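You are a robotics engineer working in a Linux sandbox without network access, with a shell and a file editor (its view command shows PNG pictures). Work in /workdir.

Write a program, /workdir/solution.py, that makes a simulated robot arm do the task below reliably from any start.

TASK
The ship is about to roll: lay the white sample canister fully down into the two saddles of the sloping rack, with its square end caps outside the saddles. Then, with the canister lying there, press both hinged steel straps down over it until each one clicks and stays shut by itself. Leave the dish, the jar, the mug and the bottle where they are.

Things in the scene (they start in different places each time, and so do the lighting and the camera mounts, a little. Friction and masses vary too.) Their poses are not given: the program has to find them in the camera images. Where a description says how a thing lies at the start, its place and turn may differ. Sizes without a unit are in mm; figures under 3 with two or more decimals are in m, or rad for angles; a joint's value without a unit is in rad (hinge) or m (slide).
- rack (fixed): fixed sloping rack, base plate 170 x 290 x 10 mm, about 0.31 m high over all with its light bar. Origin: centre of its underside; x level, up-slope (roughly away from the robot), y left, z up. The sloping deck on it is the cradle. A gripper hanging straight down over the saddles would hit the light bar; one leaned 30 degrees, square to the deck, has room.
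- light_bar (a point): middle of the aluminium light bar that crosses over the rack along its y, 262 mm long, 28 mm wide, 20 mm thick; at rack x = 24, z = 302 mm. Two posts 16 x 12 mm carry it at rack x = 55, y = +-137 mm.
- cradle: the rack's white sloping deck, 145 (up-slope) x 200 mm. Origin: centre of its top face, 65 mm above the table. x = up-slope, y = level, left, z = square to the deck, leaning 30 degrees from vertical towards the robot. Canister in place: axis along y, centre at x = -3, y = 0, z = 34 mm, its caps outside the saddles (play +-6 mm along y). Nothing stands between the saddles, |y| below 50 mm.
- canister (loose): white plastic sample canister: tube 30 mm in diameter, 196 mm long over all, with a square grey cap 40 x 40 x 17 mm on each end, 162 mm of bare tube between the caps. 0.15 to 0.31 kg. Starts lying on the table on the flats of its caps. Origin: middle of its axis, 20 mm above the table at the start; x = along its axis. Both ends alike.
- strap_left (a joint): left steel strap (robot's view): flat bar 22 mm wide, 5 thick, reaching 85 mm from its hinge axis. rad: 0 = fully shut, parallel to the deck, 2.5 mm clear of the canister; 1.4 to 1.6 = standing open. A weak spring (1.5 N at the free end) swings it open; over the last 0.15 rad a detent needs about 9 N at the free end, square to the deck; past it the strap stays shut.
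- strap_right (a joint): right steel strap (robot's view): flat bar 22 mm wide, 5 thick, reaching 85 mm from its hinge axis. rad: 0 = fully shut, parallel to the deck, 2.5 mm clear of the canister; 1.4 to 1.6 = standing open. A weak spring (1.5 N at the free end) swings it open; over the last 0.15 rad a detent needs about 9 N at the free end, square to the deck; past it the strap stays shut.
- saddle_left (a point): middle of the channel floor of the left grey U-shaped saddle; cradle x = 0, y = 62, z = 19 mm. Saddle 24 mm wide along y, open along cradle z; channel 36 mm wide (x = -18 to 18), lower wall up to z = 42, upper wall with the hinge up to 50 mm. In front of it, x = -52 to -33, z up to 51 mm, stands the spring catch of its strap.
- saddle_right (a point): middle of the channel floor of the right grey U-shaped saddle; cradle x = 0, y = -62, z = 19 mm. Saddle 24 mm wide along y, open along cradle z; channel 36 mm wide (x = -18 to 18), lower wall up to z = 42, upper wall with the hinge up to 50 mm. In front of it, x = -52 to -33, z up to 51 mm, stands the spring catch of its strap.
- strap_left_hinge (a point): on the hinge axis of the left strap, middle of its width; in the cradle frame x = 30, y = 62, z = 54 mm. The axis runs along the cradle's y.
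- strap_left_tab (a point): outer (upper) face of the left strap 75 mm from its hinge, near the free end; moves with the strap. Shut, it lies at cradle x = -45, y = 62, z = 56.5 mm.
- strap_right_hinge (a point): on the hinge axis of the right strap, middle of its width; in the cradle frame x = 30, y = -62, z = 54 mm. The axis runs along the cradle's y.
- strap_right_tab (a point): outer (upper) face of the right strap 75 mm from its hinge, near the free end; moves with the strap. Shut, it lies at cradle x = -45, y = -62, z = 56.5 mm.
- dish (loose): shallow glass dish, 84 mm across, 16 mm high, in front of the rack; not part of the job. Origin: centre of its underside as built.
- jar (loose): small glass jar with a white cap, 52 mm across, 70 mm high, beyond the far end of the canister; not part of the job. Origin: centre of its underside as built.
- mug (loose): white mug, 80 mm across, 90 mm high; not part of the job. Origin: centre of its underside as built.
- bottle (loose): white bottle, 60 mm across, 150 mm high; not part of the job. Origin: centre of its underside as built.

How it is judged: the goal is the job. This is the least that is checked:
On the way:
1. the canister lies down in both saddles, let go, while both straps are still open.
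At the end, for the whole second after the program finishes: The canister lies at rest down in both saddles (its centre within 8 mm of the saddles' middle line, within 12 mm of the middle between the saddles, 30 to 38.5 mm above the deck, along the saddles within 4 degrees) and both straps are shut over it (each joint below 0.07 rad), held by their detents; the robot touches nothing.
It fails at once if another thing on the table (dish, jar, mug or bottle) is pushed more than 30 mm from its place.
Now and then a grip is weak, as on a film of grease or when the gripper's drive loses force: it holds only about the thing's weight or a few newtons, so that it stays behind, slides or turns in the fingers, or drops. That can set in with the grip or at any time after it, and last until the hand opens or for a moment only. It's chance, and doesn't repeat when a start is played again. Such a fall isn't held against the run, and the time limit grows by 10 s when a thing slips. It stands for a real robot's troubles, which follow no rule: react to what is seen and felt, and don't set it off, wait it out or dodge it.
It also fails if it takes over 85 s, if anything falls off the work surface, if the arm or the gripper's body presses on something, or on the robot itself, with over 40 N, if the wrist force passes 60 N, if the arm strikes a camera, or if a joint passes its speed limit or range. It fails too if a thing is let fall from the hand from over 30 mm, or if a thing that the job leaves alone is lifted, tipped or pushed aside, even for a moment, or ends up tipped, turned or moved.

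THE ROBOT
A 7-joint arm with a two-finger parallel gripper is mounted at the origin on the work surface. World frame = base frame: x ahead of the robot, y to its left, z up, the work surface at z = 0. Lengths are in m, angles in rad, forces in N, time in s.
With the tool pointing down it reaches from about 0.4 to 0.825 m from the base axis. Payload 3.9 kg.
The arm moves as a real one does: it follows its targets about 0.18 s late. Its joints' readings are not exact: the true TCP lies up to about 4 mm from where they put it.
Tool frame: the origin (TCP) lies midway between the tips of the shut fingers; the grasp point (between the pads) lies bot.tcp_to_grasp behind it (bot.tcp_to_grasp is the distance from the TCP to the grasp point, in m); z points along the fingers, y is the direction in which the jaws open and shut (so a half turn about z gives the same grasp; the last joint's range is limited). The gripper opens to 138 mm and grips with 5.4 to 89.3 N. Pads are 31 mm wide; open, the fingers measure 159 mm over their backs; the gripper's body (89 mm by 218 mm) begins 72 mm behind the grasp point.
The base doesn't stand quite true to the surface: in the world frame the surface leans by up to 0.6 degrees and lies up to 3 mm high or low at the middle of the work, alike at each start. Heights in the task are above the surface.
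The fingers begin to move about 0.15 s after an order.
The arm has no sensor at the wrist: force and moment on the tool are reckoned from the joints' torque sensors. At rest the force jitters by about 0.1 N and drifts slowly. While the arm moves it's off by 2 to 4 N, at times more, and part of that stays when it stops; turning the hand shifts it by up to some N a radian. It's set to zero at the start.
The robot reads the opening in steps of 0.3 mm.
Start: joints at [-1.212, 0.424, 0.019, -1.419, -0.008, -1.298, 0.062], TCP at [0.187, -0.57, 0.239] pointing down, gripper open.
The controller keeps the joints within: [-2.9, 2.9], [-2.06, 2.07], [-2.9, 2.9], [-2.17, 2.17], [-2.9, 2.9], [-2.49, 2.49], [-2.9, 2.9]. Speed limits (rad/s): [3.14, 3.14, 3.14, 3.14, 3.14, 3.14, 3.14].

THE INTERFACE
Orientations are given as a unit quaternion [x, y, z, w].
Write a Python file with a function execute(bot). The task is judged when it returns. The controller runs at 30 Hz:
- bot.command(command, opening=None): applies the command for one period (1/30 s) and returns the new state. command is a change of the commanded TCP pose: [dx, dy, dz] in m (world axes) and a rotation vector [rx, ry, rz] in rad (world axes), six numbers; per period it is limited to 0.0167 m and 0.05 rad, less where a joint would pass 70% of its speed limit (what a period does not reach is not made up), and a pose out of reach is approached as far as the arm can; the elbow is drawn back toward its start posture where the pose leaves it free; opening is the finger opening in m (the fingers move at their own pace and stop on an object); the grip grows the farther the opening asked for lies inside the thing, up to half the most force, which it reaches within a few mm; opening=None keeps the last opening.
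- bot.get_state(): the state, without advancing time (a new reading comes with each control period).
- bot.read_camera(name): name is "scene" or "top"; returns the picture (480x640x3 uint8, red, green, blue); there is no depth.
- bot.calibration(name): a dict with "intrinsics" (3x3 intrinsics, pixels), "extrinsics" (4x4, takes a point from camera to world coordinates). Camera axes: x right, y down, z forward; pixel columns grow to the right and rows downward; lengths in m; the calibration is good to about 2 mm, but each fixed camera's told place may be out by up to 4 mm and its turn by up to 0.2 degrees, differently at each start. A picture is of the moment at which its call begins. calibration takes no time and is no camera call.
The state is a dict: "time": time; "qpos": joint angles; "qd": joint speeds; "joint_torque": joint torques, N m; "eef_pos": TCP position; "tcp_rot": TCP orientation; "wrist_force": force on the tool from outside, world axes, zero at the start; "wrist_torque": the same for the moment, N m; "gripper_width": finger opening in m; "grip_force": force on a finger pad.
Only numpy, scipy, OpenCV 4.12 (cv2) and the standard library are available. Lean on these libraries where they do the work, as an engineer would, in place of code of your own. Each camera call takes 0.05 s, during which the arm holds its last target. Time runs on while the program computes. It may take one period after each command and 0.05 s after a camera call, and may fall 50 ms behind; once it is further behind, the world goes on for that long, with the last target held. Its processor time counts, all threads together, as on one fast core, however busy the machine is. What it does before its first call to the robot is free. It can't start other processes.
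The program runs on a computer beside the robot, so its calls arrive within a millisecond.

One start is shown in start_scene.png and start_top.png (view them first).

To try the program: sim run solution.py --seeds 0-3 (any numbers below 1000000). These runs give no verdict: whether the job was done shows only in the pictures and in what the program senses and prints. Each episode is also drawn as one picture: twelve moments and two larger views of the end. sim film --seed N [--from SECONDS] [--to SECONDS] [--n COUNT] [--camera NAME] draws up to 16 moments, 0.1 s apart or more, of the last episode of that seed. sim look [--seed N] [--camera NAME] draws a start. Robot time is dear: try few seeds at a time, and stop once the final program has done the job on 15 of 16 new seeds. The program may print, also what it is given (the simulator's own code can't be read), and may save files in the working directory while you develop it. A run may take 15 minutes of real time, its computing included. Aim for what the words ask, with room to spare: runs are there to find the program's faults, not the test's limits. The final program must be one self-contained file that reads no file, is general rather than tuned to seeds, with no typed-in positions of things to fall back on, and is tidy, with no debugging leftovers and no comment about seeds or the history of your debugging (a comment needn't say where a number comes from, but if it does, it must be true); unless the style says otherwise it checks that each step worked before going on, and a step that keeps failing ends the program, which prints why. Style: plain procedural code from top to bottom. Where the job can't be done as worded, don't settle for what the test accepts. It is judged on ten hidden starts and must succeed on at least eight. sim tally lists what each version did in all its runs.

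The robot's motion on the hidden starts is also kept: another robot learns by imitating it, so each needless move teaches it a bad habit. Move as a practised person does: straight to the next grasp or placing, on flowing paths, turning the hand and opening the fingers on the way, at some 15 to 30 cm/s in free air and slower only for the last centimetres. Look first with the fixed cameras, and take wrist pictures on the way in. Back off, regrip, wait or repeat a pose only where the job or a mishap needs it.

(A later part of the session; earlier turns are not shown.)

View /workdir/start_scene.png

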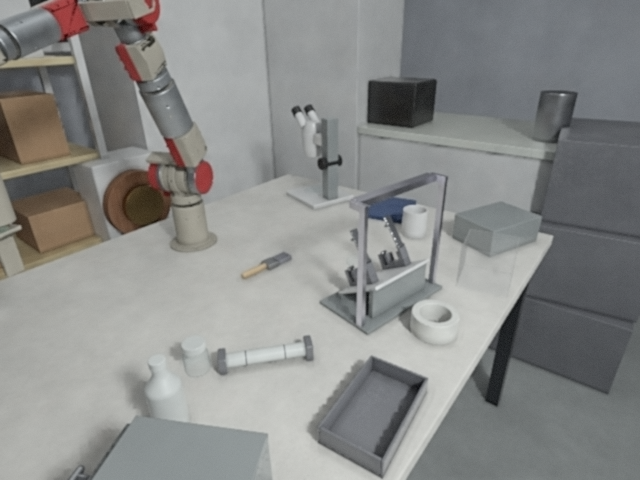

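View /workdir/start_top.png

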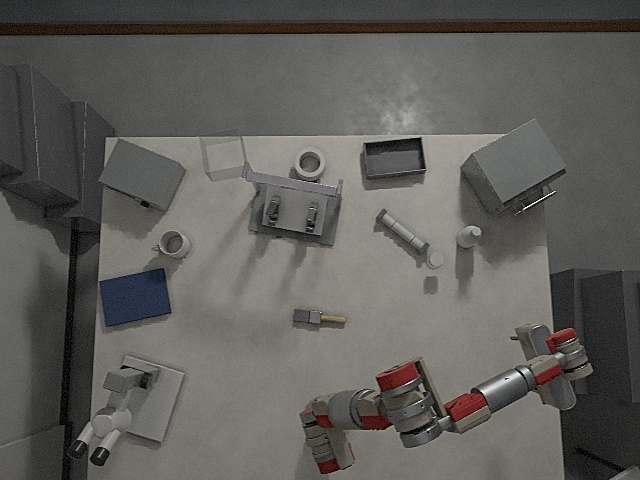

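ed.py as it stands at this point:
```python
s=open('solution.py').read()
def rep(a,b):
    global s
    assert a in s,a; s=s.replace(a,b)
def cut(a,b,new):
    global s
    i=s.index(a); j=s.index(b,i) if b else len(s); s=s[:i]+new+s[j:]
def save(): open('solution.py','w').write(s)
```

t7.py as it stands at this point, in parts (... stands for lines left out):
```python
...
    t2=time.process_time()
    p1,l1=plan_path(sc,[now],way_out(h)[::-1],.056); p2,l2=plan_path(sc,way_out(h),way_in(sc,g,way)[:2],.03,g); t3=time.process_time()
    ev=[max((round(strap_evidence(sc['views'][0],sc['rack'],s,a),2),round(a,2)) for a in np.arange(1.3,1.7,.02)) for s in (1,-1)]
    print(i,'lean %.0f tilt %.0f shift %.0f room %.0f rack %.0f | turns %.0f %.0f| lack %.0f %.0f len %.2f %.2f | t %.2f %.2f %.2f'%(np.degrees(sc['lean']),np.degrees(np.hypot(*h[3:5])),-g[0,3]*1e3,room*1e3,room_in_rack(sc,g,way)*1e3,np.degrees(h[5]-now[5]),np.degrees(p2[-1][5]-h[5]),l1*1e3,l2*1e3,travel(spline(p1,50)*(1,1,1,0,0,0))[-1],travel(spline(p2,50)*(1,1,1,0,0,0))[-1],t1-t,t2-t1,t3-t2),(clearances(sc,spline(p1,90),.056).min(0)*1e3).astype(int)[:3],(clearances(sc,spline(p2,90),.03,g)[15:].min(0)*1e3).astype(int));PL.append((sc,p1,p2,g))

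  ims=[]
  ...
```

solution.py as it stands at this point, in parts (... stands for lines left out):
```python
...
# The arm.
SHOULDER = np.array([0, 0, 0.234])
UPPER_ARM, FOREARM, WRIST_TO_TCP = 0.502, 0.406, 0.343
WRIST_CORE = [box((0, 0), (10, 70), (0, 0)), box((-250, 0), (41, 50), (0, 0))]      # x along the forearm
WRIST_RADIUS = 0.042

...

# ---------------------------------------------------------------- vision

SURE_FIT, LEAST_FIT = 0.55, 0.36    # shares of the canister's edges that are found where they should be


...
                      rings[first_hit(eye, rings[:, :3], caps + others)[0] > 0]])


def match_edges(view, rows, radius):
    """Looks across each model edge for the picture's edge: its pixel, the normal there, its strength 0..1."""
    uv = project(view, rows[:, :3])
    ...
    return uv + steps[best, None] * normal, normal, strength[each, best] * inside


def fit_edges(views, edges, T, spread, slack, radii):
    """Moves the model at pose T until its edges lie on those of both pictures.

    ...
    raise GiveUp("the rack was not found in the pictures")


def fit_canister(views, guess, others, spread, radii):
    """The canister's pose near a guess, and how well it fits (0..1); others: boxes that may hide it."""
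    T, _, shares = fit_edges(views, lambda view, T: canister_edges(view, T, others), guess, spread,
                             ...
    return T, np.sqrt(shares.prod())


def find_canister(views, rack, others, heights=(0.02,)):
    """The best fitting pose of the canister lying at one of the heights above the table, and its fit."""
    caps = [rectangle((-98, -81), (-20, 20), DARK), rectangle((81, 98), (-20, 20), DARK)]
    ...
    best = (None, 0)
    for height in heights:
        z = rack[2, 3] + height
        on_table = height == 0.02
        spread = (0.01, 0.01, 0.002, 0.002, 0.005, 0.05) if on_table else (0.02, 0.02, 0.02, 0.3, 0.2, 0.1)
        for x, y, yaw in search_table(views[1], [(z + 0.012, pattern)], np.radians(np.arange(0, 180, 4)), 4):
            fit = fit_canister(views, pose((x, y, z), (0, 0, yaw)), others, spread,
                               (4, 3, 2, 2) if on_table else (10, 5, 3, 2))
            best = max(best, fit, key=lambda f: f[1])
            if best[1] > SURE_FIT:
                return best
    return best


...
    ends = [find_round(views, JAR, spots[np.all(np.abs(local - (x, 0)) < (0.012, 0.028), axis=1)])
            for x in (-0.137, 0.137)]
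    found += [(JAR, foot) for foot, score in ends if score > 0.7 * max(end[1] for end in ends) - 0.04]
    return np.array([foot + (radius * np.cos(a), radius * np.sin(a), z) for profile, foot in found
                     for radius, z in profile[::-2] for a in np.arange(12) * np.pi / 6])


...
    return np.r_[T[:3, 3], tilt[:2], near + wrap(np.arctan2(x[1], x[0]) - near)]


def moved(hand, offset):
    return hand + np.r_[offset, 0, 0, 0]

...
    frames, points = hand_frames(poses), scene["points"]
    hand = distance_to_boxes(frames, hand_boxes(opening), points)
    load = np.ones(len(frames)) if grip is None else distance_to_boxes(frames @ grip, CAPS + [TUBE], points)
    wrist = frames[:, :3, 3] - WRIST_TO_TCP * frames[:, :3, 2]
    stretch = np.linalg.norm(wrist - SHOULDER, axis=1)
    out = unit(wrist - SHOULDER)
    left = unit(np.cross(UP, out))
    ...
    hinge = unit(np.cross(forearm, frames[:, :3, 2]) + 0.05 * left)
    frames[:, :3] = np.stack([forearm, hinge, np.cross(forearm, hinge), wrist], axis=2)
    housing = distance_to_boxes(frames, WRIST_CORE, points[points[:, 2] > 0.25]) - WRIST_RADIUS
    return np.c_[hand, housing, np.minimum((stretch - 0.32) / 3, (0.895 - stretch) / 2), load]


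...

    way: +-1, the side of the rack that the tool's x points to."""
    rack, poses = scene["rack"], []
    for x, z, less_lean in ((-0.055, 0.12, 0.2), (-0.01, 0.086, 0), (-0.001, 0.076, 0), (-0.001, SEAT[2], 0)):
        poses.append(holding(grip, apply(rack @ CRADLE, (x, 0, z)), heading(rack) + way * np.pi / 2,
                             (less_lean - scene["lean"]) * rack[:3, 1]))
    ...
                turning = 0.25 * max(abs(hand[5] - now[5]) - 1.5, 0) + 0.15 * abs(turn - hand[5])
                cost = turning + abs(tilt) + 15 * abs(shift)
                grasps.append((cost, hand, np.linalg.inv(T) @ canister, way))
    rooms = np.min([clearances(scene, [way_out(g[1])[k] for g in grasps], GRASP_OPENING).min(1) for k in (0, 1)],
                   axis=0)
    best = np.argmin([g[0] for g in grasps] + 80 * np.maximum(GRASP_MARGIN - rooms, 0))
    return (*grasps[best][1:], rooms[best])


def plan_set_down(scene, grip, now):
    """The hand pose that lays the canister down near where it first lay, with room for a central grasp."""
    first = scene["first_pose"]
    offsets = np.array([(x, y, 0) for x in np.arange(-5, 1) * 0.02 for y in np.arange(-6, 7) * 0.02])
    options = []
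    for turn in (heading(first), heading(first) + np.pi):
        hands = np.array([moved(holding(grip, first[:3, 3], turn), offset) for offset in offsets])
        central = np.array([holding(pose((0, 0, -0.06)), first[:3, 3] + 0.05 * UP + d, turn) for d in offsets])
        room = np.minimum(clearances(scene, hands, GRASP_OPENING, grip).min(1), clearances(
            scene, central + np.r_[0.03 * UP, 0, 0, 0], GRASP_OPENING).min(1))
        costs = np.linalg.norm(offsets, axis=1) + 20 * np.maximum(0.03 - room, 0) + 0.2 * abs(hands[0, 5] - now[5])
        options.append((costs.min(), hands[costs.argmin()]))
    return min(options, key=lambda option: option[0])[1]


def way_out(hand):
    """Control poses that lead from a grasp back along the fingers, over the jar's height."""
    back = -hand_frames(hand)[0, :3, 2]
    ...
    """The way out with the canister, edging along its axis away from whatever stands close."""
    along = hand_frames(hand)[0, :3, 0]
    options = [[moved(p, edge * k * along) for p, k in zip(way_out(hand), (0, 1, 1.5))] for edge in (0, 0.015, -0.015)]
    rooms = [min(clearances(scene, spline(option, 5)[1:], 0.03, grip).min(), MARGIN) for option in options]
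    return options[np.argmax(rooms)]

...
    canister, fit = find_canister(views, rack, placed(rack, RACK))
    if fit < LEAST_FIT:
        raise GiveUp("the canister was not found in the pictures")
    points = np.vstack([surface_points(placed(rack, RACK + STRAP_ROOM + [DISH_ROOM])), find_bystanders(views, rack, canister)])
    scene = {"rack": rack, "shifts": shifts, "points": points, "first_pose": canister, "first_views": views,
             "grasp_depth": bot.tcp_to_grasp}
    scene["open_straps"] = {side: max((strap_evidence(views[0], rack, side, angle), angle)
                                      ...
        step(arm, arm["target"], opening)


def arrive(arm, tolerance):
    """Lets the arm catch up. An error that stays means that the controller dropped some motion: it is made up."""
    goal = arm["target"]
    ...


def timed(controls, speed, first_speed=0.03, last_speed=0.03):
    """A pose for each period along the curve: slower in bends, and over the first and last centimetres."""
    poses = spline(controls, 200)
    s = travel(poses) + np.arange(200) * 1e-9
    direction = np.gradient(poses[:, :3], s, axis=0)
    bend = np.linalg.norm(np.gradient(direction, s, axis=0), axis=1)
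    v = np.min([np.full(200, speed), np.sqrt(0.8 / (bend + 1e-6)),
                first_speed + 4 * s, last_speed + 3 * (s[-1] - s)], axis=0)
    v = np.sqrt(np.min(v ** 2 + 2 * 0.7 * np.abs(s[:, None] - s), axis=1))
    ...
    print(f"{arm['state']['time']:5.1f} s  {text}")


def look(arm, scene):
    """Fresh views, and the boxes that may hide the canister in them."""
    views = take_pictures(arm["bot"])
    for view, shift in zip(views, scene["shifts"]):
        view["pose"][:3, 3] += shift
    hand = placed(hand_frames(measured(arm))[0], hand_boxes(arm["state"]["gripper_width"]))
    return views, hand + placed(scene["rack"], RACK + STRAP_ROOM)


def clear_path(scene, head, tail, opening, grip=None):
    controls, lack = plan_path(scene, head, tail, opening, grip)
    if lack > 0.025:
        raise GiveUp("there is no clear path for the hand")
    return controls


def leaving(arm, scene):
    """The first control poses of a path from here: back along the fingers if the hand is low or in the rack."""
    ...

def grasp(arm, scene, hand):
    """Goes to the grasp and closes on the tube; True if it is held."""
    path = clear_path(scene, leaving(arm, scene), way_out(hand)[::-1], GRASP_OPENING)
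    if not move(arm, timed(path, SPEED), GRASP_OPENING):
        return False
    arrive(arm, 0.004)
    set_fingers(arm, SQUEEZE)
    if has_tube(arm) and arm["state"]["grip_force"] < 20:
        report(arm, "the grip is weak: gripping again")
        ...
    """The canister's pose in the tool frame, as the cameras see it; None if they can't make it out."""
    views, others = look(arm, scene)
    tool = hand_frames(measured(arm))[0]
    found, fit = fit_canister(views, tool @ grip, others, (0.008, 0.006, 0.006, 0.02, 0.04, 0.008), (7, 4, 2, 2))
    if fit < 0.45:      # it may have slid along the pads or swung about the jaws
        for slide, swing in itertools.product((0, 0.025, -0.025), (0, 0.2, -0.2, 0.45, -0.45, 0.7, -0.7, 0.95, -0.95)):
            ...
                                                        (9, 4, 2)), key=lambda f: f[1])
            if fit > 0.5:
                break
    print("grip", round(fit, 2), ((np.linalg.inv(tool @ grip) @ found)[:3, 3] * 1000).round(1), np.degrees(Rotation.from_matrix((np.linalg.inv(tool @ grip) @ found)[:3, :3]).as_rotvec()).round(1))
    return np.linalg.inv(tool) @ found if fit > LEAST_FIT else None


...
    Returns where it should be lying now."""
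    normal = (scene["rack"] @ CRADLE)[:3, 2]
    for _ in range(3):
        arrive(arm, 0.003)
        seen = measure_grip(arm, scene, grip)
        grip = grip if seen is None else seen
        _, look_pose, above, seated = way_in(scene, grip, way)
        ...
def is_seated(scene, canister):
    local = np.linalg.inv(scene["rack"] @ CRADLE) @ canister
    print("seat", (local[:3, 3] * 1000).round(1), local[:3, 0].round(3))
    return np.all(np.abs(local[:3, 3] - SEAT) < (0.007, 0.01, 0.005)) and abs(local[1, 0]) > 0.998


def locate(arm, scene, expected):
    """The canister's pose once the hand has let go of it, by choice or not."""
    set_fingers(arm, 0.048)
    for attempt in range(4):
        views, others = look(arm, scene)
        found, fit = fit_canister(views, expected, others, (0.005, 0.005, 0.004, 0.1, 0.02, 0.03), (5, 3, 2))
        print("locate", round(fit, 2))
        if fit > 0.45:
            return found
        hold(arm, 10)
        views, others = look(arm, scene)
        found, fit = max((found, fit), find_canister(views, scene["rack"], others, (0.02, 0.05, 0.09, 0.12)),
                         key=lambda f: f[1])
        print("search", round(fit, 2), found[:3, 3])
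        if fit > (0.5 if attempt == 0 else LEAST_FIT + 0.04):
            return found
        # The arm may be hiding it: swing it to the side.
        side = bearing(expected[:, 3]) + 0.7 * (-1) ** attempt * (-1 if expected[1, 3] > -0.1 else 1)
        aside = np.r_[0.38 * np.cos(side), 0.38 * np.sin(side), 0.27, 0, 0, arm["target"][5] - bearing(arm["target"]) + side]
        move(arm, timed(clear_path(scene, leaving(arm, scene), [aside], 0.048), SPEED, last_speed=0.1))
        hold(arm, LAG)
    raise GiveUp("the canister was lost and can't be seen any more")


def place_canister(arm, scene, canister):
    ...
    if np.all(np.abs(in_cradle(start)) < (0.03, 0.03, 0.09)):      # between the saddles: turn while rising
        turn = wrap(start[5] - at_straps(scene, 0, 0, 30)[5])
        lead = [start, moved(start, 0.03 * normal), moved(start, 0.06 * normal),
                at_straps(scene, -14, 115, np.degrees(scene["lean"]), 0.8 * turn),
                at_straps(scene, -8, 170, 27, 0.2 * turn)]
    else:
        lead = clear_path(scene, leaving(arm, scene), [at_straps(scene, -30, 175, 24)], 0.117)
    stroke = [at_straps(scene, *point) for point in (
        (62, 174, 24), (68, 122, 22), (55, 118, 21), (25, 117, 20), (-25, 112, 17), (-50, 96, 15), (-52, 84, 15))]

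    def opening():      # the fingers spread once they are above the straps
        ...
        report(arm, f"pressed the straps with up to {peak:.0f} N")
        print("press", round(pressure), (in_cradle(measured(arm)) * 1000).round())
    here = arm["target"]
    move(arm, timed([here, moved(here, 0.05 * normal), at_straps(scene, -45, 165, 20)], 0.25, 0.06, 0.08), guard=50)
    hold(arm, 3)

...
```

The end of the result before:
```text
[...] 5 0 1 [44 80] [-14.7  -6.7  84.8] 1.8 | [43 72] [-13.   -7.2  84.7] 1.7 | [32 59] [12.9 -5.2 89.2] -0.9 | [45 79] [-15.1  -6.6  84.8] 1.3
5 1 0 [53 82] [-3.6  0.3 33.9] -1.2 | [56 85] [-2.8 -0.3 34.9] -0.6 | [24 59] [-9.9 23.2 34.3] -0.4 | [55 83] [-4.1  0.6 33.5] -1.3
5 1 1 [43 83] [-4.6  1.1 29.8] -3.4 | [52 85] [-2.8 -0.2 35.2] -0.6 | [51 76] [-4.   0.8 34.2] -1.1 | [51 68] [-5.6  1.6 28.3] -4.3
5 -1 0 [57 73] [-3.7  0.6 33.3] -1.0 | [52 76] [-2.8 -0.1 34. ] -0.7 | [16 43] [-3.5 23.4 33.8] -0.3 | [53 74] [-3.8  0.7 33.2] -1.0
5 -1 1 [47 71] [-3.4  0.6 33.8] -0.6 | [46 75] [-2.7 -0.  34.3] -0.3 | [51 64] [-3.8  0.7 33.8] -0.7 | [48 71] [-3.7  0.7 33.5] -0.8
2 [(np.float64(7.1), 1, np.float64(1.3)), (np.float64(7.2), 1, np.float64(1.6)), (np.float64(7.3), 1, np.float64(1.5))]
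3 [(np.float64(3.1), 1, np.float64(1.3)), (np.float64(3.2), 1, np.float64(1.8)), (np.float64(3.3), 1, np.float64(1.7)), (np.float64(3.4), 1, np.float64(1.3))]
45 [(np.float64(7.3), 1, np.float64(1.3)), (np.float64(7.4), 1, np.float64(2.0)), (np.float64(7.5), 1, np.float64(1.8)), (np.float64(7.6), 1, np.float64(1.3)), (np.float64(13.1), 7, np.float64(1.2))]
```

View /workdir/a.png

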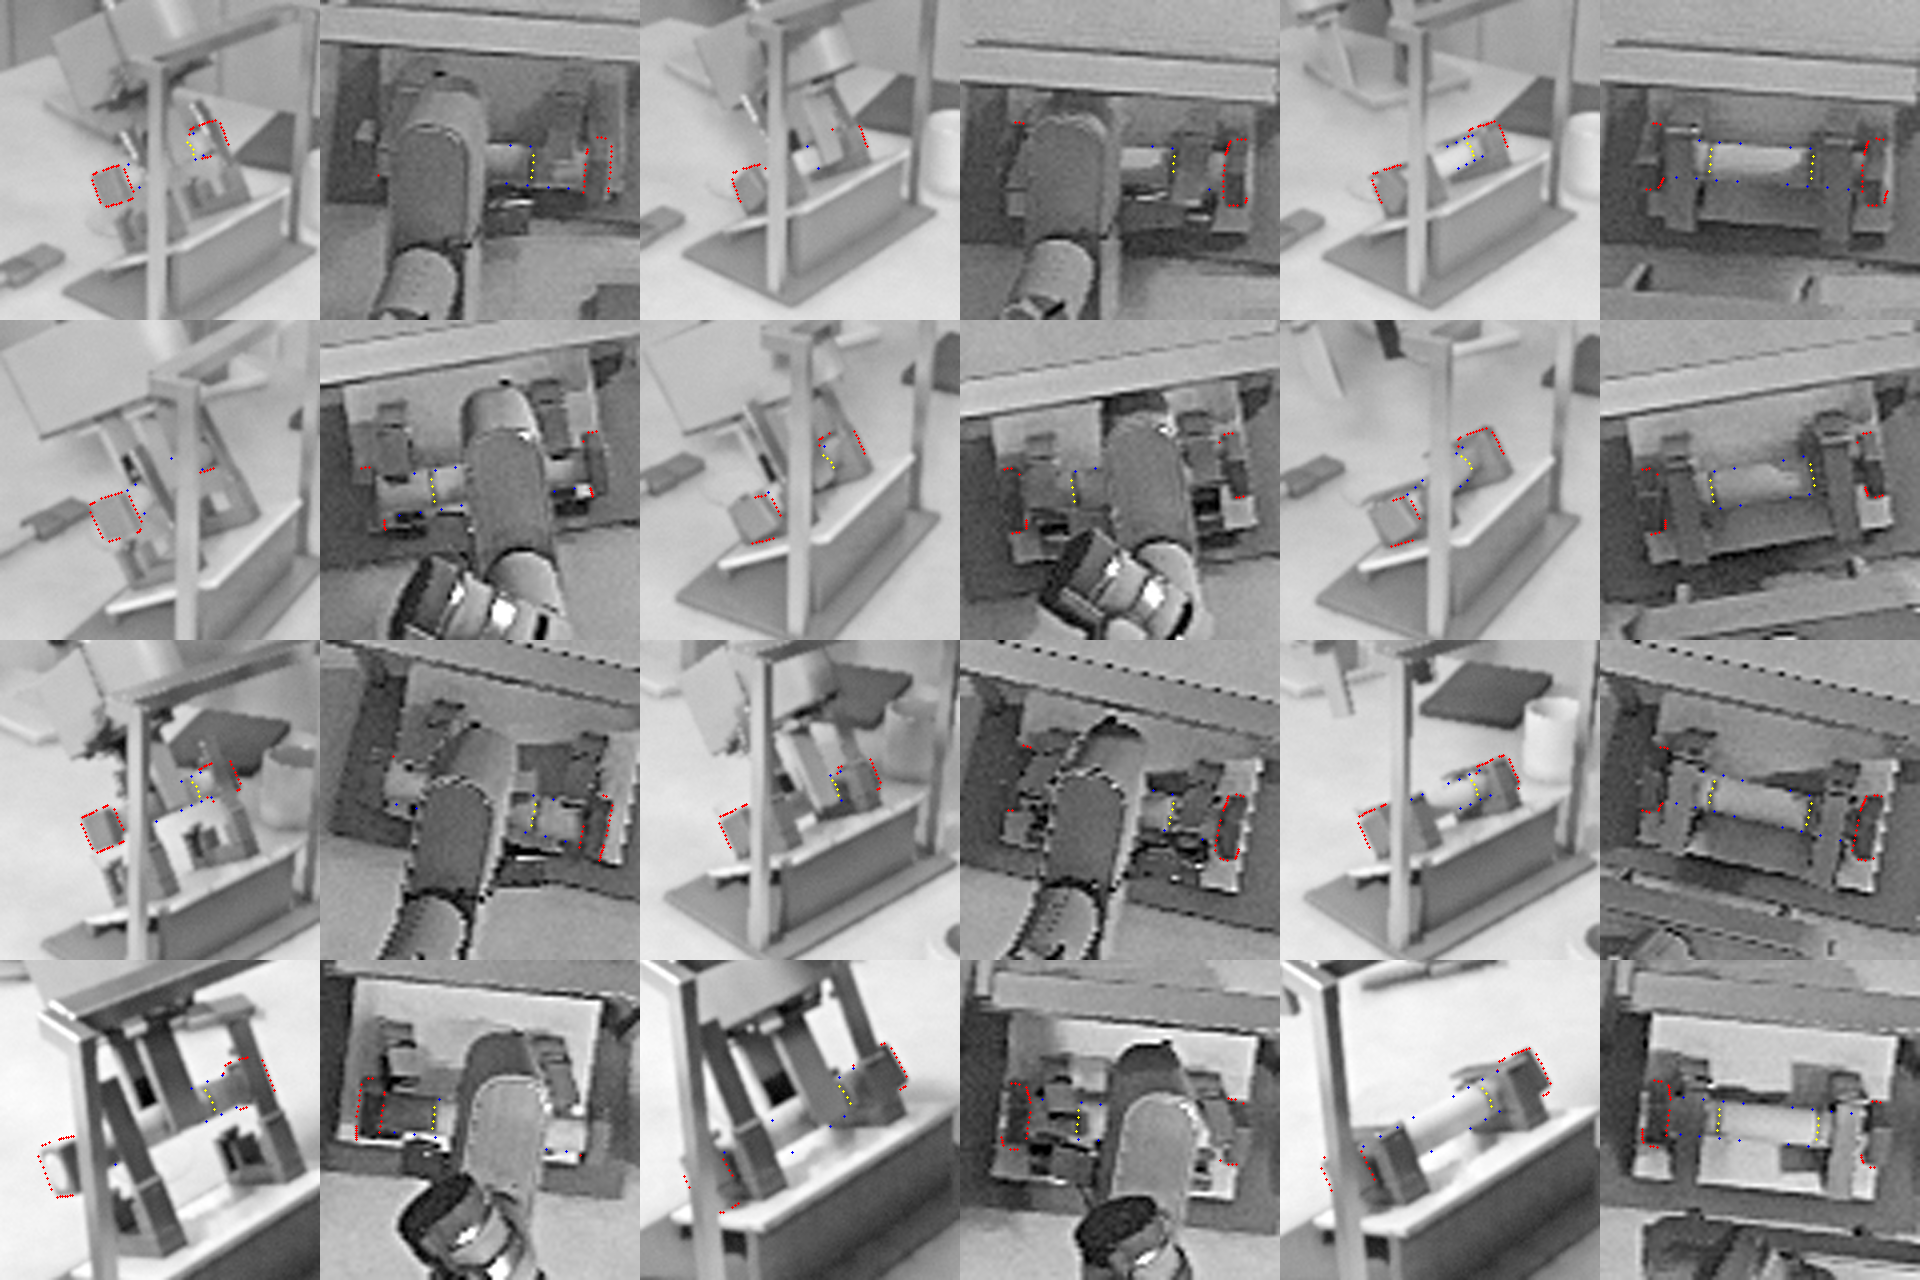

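```bash
cd /workdir; python3 - <<'E'
from ed import *
cut("def match_edges","def fit_edges",'''def edge_strengths(view, rows, radius):
    """Looks across each model edge, in quarter pixels up to the radius, for an edge in the picture.

    Returns the model's pixels, the normals there, and the contrast and strength (0..1) at each step."""
    uv = project(view, rows[:, :3])
    tangent = unit(project(view, rows[:, :3] + 0.001 * rows[:, 3:6]) - uv)
    normal = tangent[:, ::-1] * (1, -1)
    out = project(view, rows[:, :3] + 0.001 * rows[:, 6:9]) - uv
    normal *= np.where(np.sum(normal * out, axis=1) < 0, -1, 1)[:, None]
    line = uv[:, None] + np.arange(-radius - 1.5, radius + 1.6, 0.25)[:, None] * normal[:, None]
    kind = rows[:, 9:]

    def contrast_in(image):
        profile = np.mean([sample(image, line + s * tangent[:, None]) for s in (-1, 0, 1)], axis=0)
        profile /= profile.mean(1, keepdims=True) + 20
        slope = profile[:, 9:-3] - profile[:, 3:-9]
        groove = np.minimum(profile[:, 12:], profile[:, :-12]) - profile[:, 6:-6]
        return np.maximum(np.select([kind == 2, kind == 0], [2 * groove, np.abs(slope)], kind * slope), 0)

    contrast = contrast_in(view["image"])
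    if "background" in view:        # edges that were there before belong to something else
        contrast = np.maximum(contrast - 0.8 * contrast_in(view["background"]), 0)
    return uv, normal, contrast, contrast ** 2 / (contrast ** 2 + 0.1 ** 2)


def match_edges(view, rows, radius):
    """For each model edge, the picture's edge: its pixel, the normal, its strength."""
    uv, normal, contrast, strength = edge_strengths(view, rows, radius)
    steps, each = np.arange(-radius, radius + 0.1, 0.25), np.arange(len(rows))
    offsets = np.zeros(len(rows))
    if radius > 3:      # a wide search first votes on the shift of the whole outline
        shifts = np.array([s for s in itertools.product(range(-radius, radius + 1), repeat=2)
                           if np.hypot(*s) <= radius])
        index = np.rint((shifts @ normal.T + radius) * 4).astype(int)
        offsets = normal @ shifts[np.sqrt(contrast * strength)[each, index].sum(1).argmax()]
    best = np.argmax(contrast * np.exp(-0.5 * ((steps - offsets[:, None]) / min(radius, 2)) ** 2), axis=1)
    inside = (best > 0) & (best < len(steps) - 1)
    return uv + steps[best, None] * normal, normal, strength[each, best] * inside


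''')
cut("def fit_canister","def find_canister",'''def slide_canister(views, guess, others, reach):
    """Shifts a guess, up to `reach` along each of its axes, to where both pictures show most of its edges."""
    grid = np.stack(np.meshgrid(*(np.arange(-r, r + 1e-6, 0.002) for r in reach)), -1).reshape(-1, 3)
    votes = -0.04 * np.sum((grid / reach) ** 2, axis=1)
    for view in views:
        rows = canister_edges(view, guess, others)
        if len(rows):
            uv, normal, _, strength = edge_strengths(view, rows, 16)
            rates = [np.sum((project(view, rows[:, :3] + 0.001 * axis) - uv) * normal, axis=1) / 0.001
                     for axis in guess[:3, :3].T]
            index = np.clip(np.rint((grid @ rates + 16) * 4), 0, 128).astype(int)
            votes += strength[np.arange(len(rows)), index].sum(1) / max(len(rows), 20)
    return guess @ pose(grid[votes.argmax()]), votes.max()


def fit_canister(views, guesses, others, reach, turns):
    """The canister's pose near the best of some guesses, and how well it fits (0..1).

    others: boxes that may hide it. reach, turns: how far a guess may be out along and about its axes."""
    T, _ = max((slide_canister(views, guess, others, reach) for guess in guesses), key=lambda slid: slid[1])
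    T, _, shares = fit_edges(views, lambda view, T: canister_edges(view, T, others), T,
                             np.r_[np.array(reach) / 2, turns], (0.0007, 0.0007), (3, 2, 2))
    return T, shares.mean()


''')
cut("        on_table = height","            best = max(best, fit",'''        on_table = height == 0.02
        reach = (0.008, 0.008, 0.004) if on_table else (0.016, 0.016, 0.02)
        turns = (0.002, 0.005, 0.05) if on_table else (0.3, 0.1, 0.1)
        leans = [(0, 0, 0)] if on_table else list(itertools.product((0, 0.5, -0.5), (0, 0.18, -0.18), [0]))
        for x, y, yaw in search_table(views[1], [(z + 0.012, pattern)], np.radians(np.arange(0, 180, 4)),
                                      6 if on_table else 1):
            guesses = [pose((x, y, z), yaw * UP) @ pose(rotvec=lean) for lean in leans]
            fit = fit_canister(views, guesses, others, reach, turns)
''')
rep('''foot + (radius * np.cos(a), radius * np.sin(a), z) for profile, foot in found
                     for radius, z in profile[::-2] for a in np.arange(12) * np.pi / 6])''','''foot + np.interp(z, *np.array(profile).T[::-1]) * np.array([np.cos(a), np.sin(a), 0]) + z * UP
                     for profile, foot in found for z in np.arange(profile[-1][1], 0, -0.02)
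                     for a in np.arange(10) * np.pi / 5])''')
rep("SEAT = np","LIGHT_BAR = box((10, 38), (-131, 131), (292, 312))      # a little larger than its bright outline\nSEAT = np")
rep("RACK + STRAP_ROOM + [DISH_ROOM]","RACK + STRAP_ROOM + [DISH_ROOM, LIGHT_BAR]")
rep("""    wrist = frames[:, :3, 3] - WRIST_TO_TCP * frames[:, :3, 2]
    stretch""","""    wrist = wrist_centres(poses)
    stretch""")
rep("def moved(",'''def wrist_centres(poses):
    return hand_frames(poses)[:, :3] @ (0, 0, -WRIST_TO_TCP, 1)


def moved(''')
rep("np.minimum((stretch - 0.32) / 3, (0.895 - stretch) / 2), load]","np.minimum(stretch - FOLDED + 0.04, 0.895 - stretch) / 2, load]")
rep("WRIST_CORE = ","FOLDED = 0.44       # shoulder to wrist with the elbow at its limit; nearer in, the elbow has to swing aside\nWRIST_CORE = ")
rep("(-0.01, 0.086, 0), (-0.001, 0.076, 0)","(-0.01, 0.086, 0.04), (-0.001, 0.076, 0)")
rep("""    v = np.min([np.full(200, speed), np""","""    stretch = np.linalg.norm(wrist_centres(poses) - SHOULDER, axis=1)
    swinging = np.abs(np.gradient(stretch, s)) * (stretch < FOLDED + 0.005)
    v = np.min([np.full(200, speed), 0.05 / (swinging + 1e-6), np""")
rep("slower in bends, and over the first and last centimetres.","slower in bends, while the elbow swings, and near the ends.")
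rep("""    rooms = np.min([clearances(scene, [way_out(g[1])[k] for g in grasps], GRASP_OPENING).min(1) for k in (0, 1)],
                   axis=0)
    best = np.argmin([g[0] for g in grasps] + 80 * np.maximum(GRASP_MARGIN - rooms, 0))""","""    low, high = (clearances(scene, [way_out(g[1])[k] for g in grasps], GRASP_OPENING) for k in (0, 1))
    rooms = np.minimum(low, high)[:, :2].min(1)
    best = np.argmin([g[0] for g in grasps] + 80 * np.maximum(GRASP_MARGIN - rooms, 0)
                     + 20 * np.maximum(GRASP_MARGIN - low[:, 2], 0))""")
rep("spline(option, 5)[1:], 0.03, grip).min(), MARGIN)","spline(option, 5)[1:], 0.03, grip)[:, [0, 1, 3]].min(), MARGIN)")
cut("def plan_set_down","def way_out",'''def plan_set_down(scene, grip, now):
    """The hand pose that lays the canister down near where it first lay, with room for a central grasp."""
    first = scene["first_pose"]
    offsets = np.array([(x, y, 0, 0, 0, 0) for x in np.arange(-5, 1) * 0.02 for y in np.arange(-6, 7) * 0.02])
    hand = min((holding(grip, first[:3, 3], heading(first) + flip) for flip in (0, np.pi)),
               key=lambda hand: abs(hand[5] - now[5]))
    central = holding(pose((0, 0, -scene["grasp_depth"])), first[:3, 3], hand[5])
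    room = np.min([clearances(scene, moved(hand, z * UP) + offsets, GRASP_OPENING, grip).min(1) for z in (0, 0.05)]
                  + [clearances(scene, central + offsets, GRASP_OPENING).min(1)], axis=0)
    return hand + offsets[np.argmin(np.linalg.norm(offsets, axis=1) + 20 * np.maximum(0.03 - room, 0))]


''')
cut("def arrive","def timed",'''def come_to_rest(arm):
    """Waits for the TCP to stand still. If that is off target, the controller dropped some motion on the way."""
    for period in range(25):
        before = measured(arm)
        hold(arm, 1)
        if period >= 3 and np.linalg.norm((measured(arm) - before)[:3]) < 0.00035:
            break
    if np.linalg.norm((measured(arm) - arm["target"])[:3]) > 0.006:
        arm["target"] = measured(arm)


''')
cut("def look(","def clear_path",'''def look(arm, scene):
    """Fresh views, and the boxes that may hide the canister in them."""
    views = take_pictures(arm["bot"])
    for view, shift in zip(views, scene["shifts"]):
        view["pose"][:3, 3] += shift
    hold(arm, 1)
    hand = placed(hand_frames(measured(arm))[0], hand_boxes(arm["state"]["gripper_width"]))
    return views, hand + placed(scene["rack"], RACK + STRAP_ROOM)


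def against_rack(views, scene):
    """The views, with the empty rack as their background."""
    return [dict(view, background=first["image"]) for view, first in zip(views, scene["first_views"])]


''')
rep('''    path = clear_path(scene, leaving(arm, scene), way_out(hand)[::-1], GRASP_OPENING)
    if not move(arm, timed(path, SPEED), GRASP_OPENING):
        return False
    arrive(arm, 0.004)
''','''    path = [arm["target"], hand]
    gap = (hand - arm["target"])[:3] @ hand_frames(hand)[0, :3, :3]
    astride = np.all(np.abs(gap) < (0.08, 0.008, 0.12)) and np.linalg.norm((hand - arm["target"])[3:]) < 0.3
    if not astride:
        path = clear_path(scene, leaving(arm, scene), way_out(hand)[::-1], GRASP_OPENING)
    if not move(arm, timed(path, SPEED), GRASP_OPENING):
        return False
    come_to_rest(arm)
    if np.linalg.norm((hand - arm["target"])[:3]) > 0.001:
        move(arm, timed([arm["target"], hand], SPEED))
        come_to_rest(arm)
''')
cut("    found, fit = fit_canister(views, tool @ grip",'    print("grip"','''    views = against_rack(views, scene)
    found, fit = fit_canister(views, [tool @ grip], others, (0.014, 0.01, 0.01), (0.02, 0.008, 0.006))
    if fit < 0.42:      # it may have slid along the pads or swung about the jaws
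        pads = pose((0, 0, -scene["grasp_depth"]))
        guesses = [tool @ pads @ pose(rotvec=(0, swing, 0)) @ pose((slide, 0, 0)) @ np.linalg.inv(pads) @ grip
                   for slide in (0, 0.028, -0.028) for swing in np.arange(-7, 8) * 0.13]
        shifted = fit_canister(views, guesses, others, (0.014, 0.008, 0.012), (0.1, 0.1, 0.01))
        if shifted[1] > fit + 0.06:
            found, fit = shifted
''')
rep("found if fit > LEAST_FIT else None","found if fit > RACK_FIT else None")
rep("SURE_FIT, LEAST_FIT = 0.55, 0.36    # shares of the canister's edges that are found where they should be","""# Shares of the canister's edges found where they should be: beyond doubt, the least that is
# trusted on the table, and the least that is trusted in the rack, whose own edges are discounted.
SURE_FIT, LEAST_FIT, RACK_FIT = 0.58, 0.44, 0.28""")
rep("        arrive(arm, 0.003)\n","        come_to_rest(arm)\n")
rep("< (0.007, 0.01, 0.005)) and abs(local[1, 0]) > 0.998","< (0.008, 0.011, 0.0065)) and abs(local[1, 0]) > 0.997")
cut("def locate","        # The arm may be hiding",'''def locate(arm, scene, expected):
    """The canister's pose once the hand has let go of it, by choice or not."""
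    set_fingers(arm, 0.048)
    in_rack = expected[2, 3] > scene["rack"][2, 3] + 0.06
    for attempt in range(4):
        views, others = look(arm, scene)
        found, fit = fit_canister(against_rack(views, scene) if in_rack else views, [expected], others,
                                  (0.008, 0.006, 0.004), (0.1, 0.006, 0.01 if in_rack else 0.04))
        print("locate", round(fit, 2))
        if fit > (RACK_FIT if in_rack else LEAST_FIT):
            return found
        hold(arm, 10)       # it may still be tumbling
        views, others = look(arm, scene)
        found, fit = find_canister(views, scene["rack"], others)
        print("search", round(fit, 2), found[:3, 3])
        if fit > (SURE_FIT if attempt == 0 else LEAST_FIT):
            return found
        if attempt > 0:
            found, fit = find_canister(against_rack(views, scene), scene["rack"], others, (0.04, 0.08, 0.12))
            print("search high", round(fit, 2), found[:3, 3])
            if fit > LEAST_FIT:
                return found
''')
rep("""np.degrees(scene["lean"]), 0.8 * turn),
                at_straps(scene, -8, 170, 27, 0.2 * turn)]""","""np.degrees(scene["lean"]) - 4, 0.8 * turn),
                at_straps(scene, -8, 170, 21, 0.2 * turn)]""")
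rep("(62, 174, 24), (68, 122, 22)","(60, 174, 22), (66, 122, 22)")
rep("at_straps(scene, -45, 165, 20)","at_straps(scene, -25, 165, 10)")
save()
E
cat > t11.py <<'E'
from t7 import *
import solution as S
S.print=lambda *a:None
for i,f in enumerate(sorted(glob.glob('d/cap*'))):
    t=time.process_time(); b=B(pickle.load(open(f,'rb')));sc,C=survey(b); h,g,way,room=plan_grasp(sc,C,START,sc['placeable']); up=way_up(sc,h,g)
    p1,l1=plan_path(sc,[START],way_out(h)[::-1],.056); p2,l2=plan_path(sc,up,way_in(sc,g,way)[:2],.03,g); t=time.process_time()-t
    st=lambda P:np.linalg.norm(wrist_centres(P)-SHOULDER,axis=1)
    P1,P2=timed(p1,.29),timed(p2,.29); r={}
    def mv(arm,P,*a,**k):
        if not r:
            L=apply(np.linalg.inv(sc['rack']@CRADLE),P[:,:3]); hi=dict(sc,points=sc['points'][sc['points'][:,2]>.25]); r['bar']=clearances(hi,P,.117)[:,0].min(); r['st']=st(P).min(); r['T']=len(P)/30
        raise StopIteration
    S.move=mv
    try: press_straps({'target':way_in(sc,g,way)[-1]},sc)
    except StopIteration: pass
    fit=find_canister(sc['first_views'],sc['rack'],placed(sc['rack'],RACK))[1]
    print(i,'fit %.2f t %.1f'%(fit,t),'room %.0f'%(room*1e3),'lack %.0f %.0f'%(l1*1e3,l2*1e3),'T %.1f %.1f'%(len(P1)/30,len(P2)/30),'stretch %.2f %.2f %.2f'%(st(P1).min(),st(P2[:len(P2)*2//3]).min(),st(P2).min()),(clearances(sc,P1,.056).min(0)*1e3).astype(int)[:2],(clearances(sc,P2[25:],.03,g).min(0)*1e3).astype(int)[[0,1,3]],'zmax %.2f'%P2[:,2].max(),{k:round(float(v),3) for k,v in r.items()},np.round(C[:3,3],3))
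E
python3 t11.py
```

```text
0 fit 0.62 t 1.6 room 89 lack 0 5 T 3.3 3.6 stretch 0.59 0.45 0.44 [95 89] [ 27 127   9] zmax 0.13 {'bar': 0.025, 'st': 0.432, 'T': 3.267} [ 0.589 -0.113  0.02 ]
1 fit 0.74 t 1.5 room 75 lack 0 1 T 4.2 3.5 stretch 0.48 0.47 0.47 [ 37 133] [ 28 172  10] zmax 0.15 {'bar': 0.025, 'st': 0.478, 'T': 3.267} [0.603 0.065 0.016]
2 fit 0.62 t 1.6 room 27 lack 0 1 T 3.0 3.5 stretch 0.64 0.47 0.47 [ 27 181] [ 24 172  10] zmax 0.13 {'bar': 0.025, 'st': 0.469, 'T': 3.267} [ 0.592 -0.298  0.018]
3 fit 0.64 t 1.5 room 3 lack 3 2 T 4.4 3.4 stretch 0.47 0.45 0.42 [ 1 69] [ 18 152  10] zmax 0.16 {'bar': 0.013, 'st': 0.419, 'T': 3.267} [0.672 0.029 0.017]
4 fit 0.66 t 1.5 room 71 lack 0 1 T 3.3 3.0 stretch 0.65 0.45 0.43 [ 43 135] [ 29 156  10] zmax 0.14 {'bar': 0.025, 'st': 0.427, 'T': 3.367} [ 0.589 -0.308  0.017]
5 fit 0.66 t 1.4 room 65 lack 0 0 T 4.2 3.2 stretch 0.49 0.48 0.48 [ 64 267] [ 28 192  10] zmax 0.13 {'bar': 0.025, 'st': 0.488, 'T': 3.267} [0.553 0.232 0.015]
6 fit 0.60 t 1.5 room 67 lack 0 4 T 3.3 3.4 stretch 0.58 0.44 0.41 [73 66] [ 16 117   9] zmax 0.13 {'bar': 0.011, 'st': 0.409, 'T': 3.4} [ 0.559 -0.109  0.019]
7 fit 0.57 t 1.7 room 61 lack 0 1 T 4.0 3.0 stretch 0.53 0.48 0.48 [ 60 215] [ 28 193  10] zmax 0.13 {'bar': 0.025, 'st': 0.486, 'T': 3.267} [0.599 0.131 0.016]
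8 fit 0.61 t 1.5 room 92 lack 0 0 T 3.8 2.8 stretch 0.56 0.46 0.45 [ 92 159] [ 28 185  10] zmax 0.12 {'bar': 0.025, 'st': 0.449, 'T': 3.267} [ 0.528 -0.133  0.015]
9 fit 0.52 t 1.8 room 34 lack 6 1 T 5.0 4.5 stretch 0.47 0.46 0.42 [25 81] [ 16 153   9] zmax 0.14 {'bar': 0.011, 'st': 0.421, 'T': 3.267} [0.544 0.105 0.02 ]
10 fit 0.63 t 1.6 room 58 lack 0 2 T 3.5 3.8 stretch 0.63 0.47 0.47 [ 58 120] [ 28 129  10] zmax 0.14 {'bar': 0.025, 'st': 0.474, 'T': 3.267} [ 0.686 -0.135  0.017]
11 fit 0.73 t 1.5 room 56 lack 0 1 T 3.7 3.0 stretch 0.53 0.47 0.47 [ 56 224] [ 29 170  10] zmax 0.15 {'bar': 0.025, 'st': 0.482, 'T': 3.267} [ 0.477 -0.213  0.016]
12 fit 0.60 t 1.5 room 92 lack 0 0 T 4.1 3.3 stretch 0.48 0.46 0.43 [ 81 233] [ 28 189  10] zmax 0.12 {'bar': 0.025, 'st': 0.424, 'T': 3.367} [0.514 0.223 0.014]
13 fit 0.68 t 1.5 room 68 lack 2 0 T 4.5 2.9 stretch 0.49 0.44 0.41 [ 32 194] [ 16 192  10] zmax 0.13 {'bar': 0.01, 'st': 0.406, 'T': 3.333} [0.537 0.25  0.018]
14 fit 0.64 t 1.5 room 56 lack 0 1 T 3.7 2.7 stretch 0.54 0.49 0.49 [ 35 123] [ 28 159  10] zmax 0.16 {'bar': 0.025, 'st': 0.514, 'T': 3.267} [0.608 0.053 0.018]
15 fit 0.63 t 1.6 room 85 lack 0 2 T 2.8 3.9 stretch 0.63 0.47 0.47 [ 85 215] [ 28 146  10] zmax 0.12 {'bar': 0.025, 'st': 0.468, 'T': 3.267} [ 0.539 -0.298  0.016]
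16 fit 0.73 t 1.5 room 58 lack 0 0 T 4.0 3.0 stretch 0.49 0.47 0.47 [ 57 240] [ 28 190  10] zmax 0.13 {'bar': 0.025, 'st': 0.481, 'T': 3.267} [0.542 0.185 0.016]
17 fit 0.66 t 1.5 room 67 lack 0 1 T 3.7 3.5 stretch 0.63 0.43 0.39 [64 86] [ 16 132   9] zmax 0.15 {'bar': 0.011, 'st': 0.387, 'T': 3.8} [ 0.615 -0.232  0.017]
18 fit 0.67 t 1.5 room 76 lack 0 1 T 4.6 4.1 stretch 0.50 0.46 0.42 [ 34 190] [ 18 174   9] zmax 0.12 {'bar': 0.013, 'st': 0.419, 'T': 3.3} [0.585 0.249 0.016]
19 fit 0.66 t 1.5 room 90 lack 0 1 T 4.4 3.6 stretch 0.55 0.47 0.45 [ 50 187] [ 29 193  10] zmax 0.20 {'bar': 0.025, 'st': 0.446, 'T': 3.267} [0.685 0.179 0.018]
20 fit 0.74 t 1.6 room 73 lack 2 1 T 4.3 3.6 stretch 0.47 0.45 0.42 [ 31 112] [ 29 178  10] zmax 0.13 {'bar': 0.025, 'st': 0.415, 'T': 3.467} [0.654 0.087 0.018]
21 fit 0.59 t 1.6 room 91 lack 0 2 T 3.7 3.1 stretch 0.56 0.47 0.47 [ 91 123] [ 28 158  10] zmax 0.19 {'bar': 0.025, 'st': 0.466, 'T': 3.267} [ 0.54  -0.098  0.018]
22 fit 0.68 t 1.6 room 5 lack 3 2 T 4.5 3.4 stretch 0.47 0.47 0.45 [ 1 78] [ 10 183  10] zmax 0.16 {'bar': 0.025, 'st': 0.451, 'T': 3.267} [0.696 0.043 0.019]
23 fit 0.57 t 2.0 room 23 lack 5 1 T 3.4 3.0 stretch 0.47 0.45 0.43 [17 23] [ 28 169  10] zmax 0.22 {'bar': 0.025, 'st': 0.428, 'T': 3.333} [ 0.508 -0.055  0.017]
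24 fit 0.65 t 1.5 room 59 lack 0 2 T 4.5 4.0 stretch 0.49 0.45 0.42 [ 44 193] [ 28 165   9] zmax 0.12 {'bar': 0.025, 'st': 0.421, 'T': 3.4} [0.56  0.245 0.014]
25 fit 0.70 t 1.5 room 57 lack 0 3 T 3.5 2.6 stretch 0.53 0.47 0.45 [56 72] [ 28 138  10] zmax 0.13 {'bar': 0.025, 'st': 0.451, 'T': 3.267} [ 0.511 -0.08   0.016]
26 fit 0.56 t 1.6 room 78 lack 0 0 T 3.1 2.5 stretch 0.57 0.49 0.47 [ 77 116] [ 28 186  10] zmax 0.12 {'bar': 0.025, 'st': 0.469, 'T': 3.267} [ 0.535 -0.152  0.016]
27 fit 0.58 t 1.5 room 22 lack 1 1 T 4.3 3.3 stretch 0.47 0.45 0.42 [ 18 172] [ 19 193  10] zmax 0.15 {'bar': 0.015, 'st': 0.415, 'T': 3.3} [0.639 0.13  0.018]
28 fit 0.61 t 1.5 room 61 lack 0 1 T 4.1 3.2 stretch 0.61 0.46 0.45 [ 61 130] [ 28 147   9] zmax 0.19 {'bar': 0.025, 'st': 0.444, 'T': 3.267} [ 0.629 -0.136  0.018]
29 fit 0.66 t 1.5 room 61 lack 0 2 T 3.7 3.2 stretch 0.62 0.44 0.42 [ 60 154] [ 28 141   9] zmax 0.14 {'bar': 0.025, 'st': 0.415, 'T': 3.433} [ 0.602 -0.206  0.017]
30 fit 0.66 t 1.5 room 60 lack 0 1 T 3.3 3.6 stretch 0.59 0.46 0.45 [60 80] [ 28 150   9] zmax 0.14 {'bar': 0.025, 'st': 0.45, 'T': 3.267} [ 0.584 -0.123  0.016]
31 fit 0.64 t 1.5 room 92 lack 0 1 T 4.0 3.1 stretch 0.57 0.47 0.47 [ 32 191] [ 28 189  10] zmax 0.13 {'bar': 0.025, 'st': 0.502, 'T': 3.267} [0.69  0.076 0.019]
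32 fit 0.64 t 1.5 room 47 lack 0 0 T 3.8 2.5 stretch 0.54 0.48 0.46 [ 34 148] [ 29 192  10] zmax 0.16 {'bar': 0.025, 'st': 0.462, 'T': 3.267} [0.6   0.094 0.017]
33 fit 0.66 t 1.6 room 53 lack 1 0 T 4.2 2.8 stretch 0.47 0.45 0.43 [ 33 152] [ 29 180  10] zmax 0.17 {'bar': 0.025, 'st': 0.424, 'T': 3.4} [0.696 0.144 0.018]
34 fit 0.72 t 1.5 room 96 lack 0 1 T 3.4 3.0 stretch 0.64 0.47 0.47 [ 52 143] [ 29 152  10] zmax 0.13 {'bar': 0.025, 'st': 0.465, 'T': 3.267} [ 0.655 -0.199  0.019]
35 fit 0.60 t 1.5 room 52 lack 0 1 T 3.7 2.9 stretch 0.51 0.47 0.47 [ 51 193] [ 26 189  10] zmax 0.16 {'bar': 0.025, 'st': 0.534, 'T': 3.267} [0.529 0.087 0.016]
36 fit 0.57 t 1.7 room 72 lack 0 1 T 3.7 3.2 stretch 0.63 0.45 0.42 [ 65 141] [ 16 141   9] zmax 0.17 {'bar': 0.011, 'st': 0.418, 'T': 3.267} [ 0.619 -0.224  0.017]
37 fit 0.68 t 1.6 room 93 lack 0 1 T 3.8 3.1 stretch 0.47 0.47 0.45 [ 35 181] [ 29 186  10] zmax 0.17 {'bar': 0.025, 'st': 0.451, 'T': 3.267} [0.598 0.073 0.015]
38 fit 0.60 t 1.4 room 25 lack 0 1 T 3.6 3.1 stretch 0.62 0.44 0.42 [24 62] [ 19 139  10] zmax 0.16 {'bar': 0.018, 'st': 0.415, 'T': 3.367} [ 0.609 -0.126  0.018]
39 fit 0.65 t 1.5 room 64 lack 1 0 T 4.1 2.8 stretch 0.47 0.44 0.41 [ 33 172] [ 16 181  10] zmax 0.14 {'bar': 0.011, 'st': 0.41, 'T': 3.3} [0.545 0.233 0.015]
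40 fit 0.72 t 1.6 room 67 lack 1 0 T 4.2 2.7 stretch 0.48 0.47 0.44 [ 32 142] [ 29 195   9] zmax 0.17 {'bar': 0.025, 'st': 0.439, 'T': 3.267} [0.674 0.066 0.02 ]
41 fit 0.56 t 1.6 room 58 lack 0 1 T 3.9 2.9 stretch 0.61 0.47 0.46 [ 57 230] [ 28 173  10] zmax 0.13 {'bar': 0.025, 'st': 0.453, 'T': 3.267} [ 0.583 -0.191  0.017]
42 fit 0.60 t 1.7 room 2 lack 5 2 T 4.0 2.4 stretch 0.47 0.44 0.42 [-6 96] [ 22 215  10] zmax 0.18 {'bar': 0.025, 'st': 0.415, 'T': 3.433} [0.541 0.171 0.016]
43 fit 0.51 t 1.7 room 50 lack 0 0 T 3.1 2.7 stretch 0.64 0.44 0.42 [59 49] [ 19 130  10] zmax 0.13 {'bar': 0.021, 'st': 0.412, 'T': 3.467} [ 0.61  -0.245  0.019]
44 fit 0.66 t 1.5 room 35 lack 0 0 T 3.1 3.5 stretch 0.66 0.45 0.41 [ 34 224] [ 17 148  10] zmax 0.12 {'bar': 0.015, 'st': 0.411, 'T': 3.333} [ 0.622 -0.312  0.019]
45 fit 0.72 t 1.5 room 44 lack 0 1 T 3.3 3.4 stretch 0.64 0.44 0.40 [39 43] [ 16 132  10] zmax 0.16 {'bar': 0.011, 'st': 0.397, 'T': 3.5} [ 0.647 -0.215  0.021]
46 fit 0.67 t 1.5 room 80 lack 0 0 T 3.1 3.0 stretch 0.60 0.44 0.41 [79 79] [ 18 139  10] zmax 0.13 {'bar': 0.017, 'st': 0.407, 'T': 3.4} [ 0.536 -0.2    0.018]
47 fit 0.61 t 1.5 room 59 lack 0 0 T 3.3 3.3 stretch 0.65 0.47 0.47 [ 59 220] [ 26 204  10] zmax 0.15 {'bar': 0.025, 'st': 0.497, 'T': 3.267} [ 0.616 -0.287  0.018]
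```

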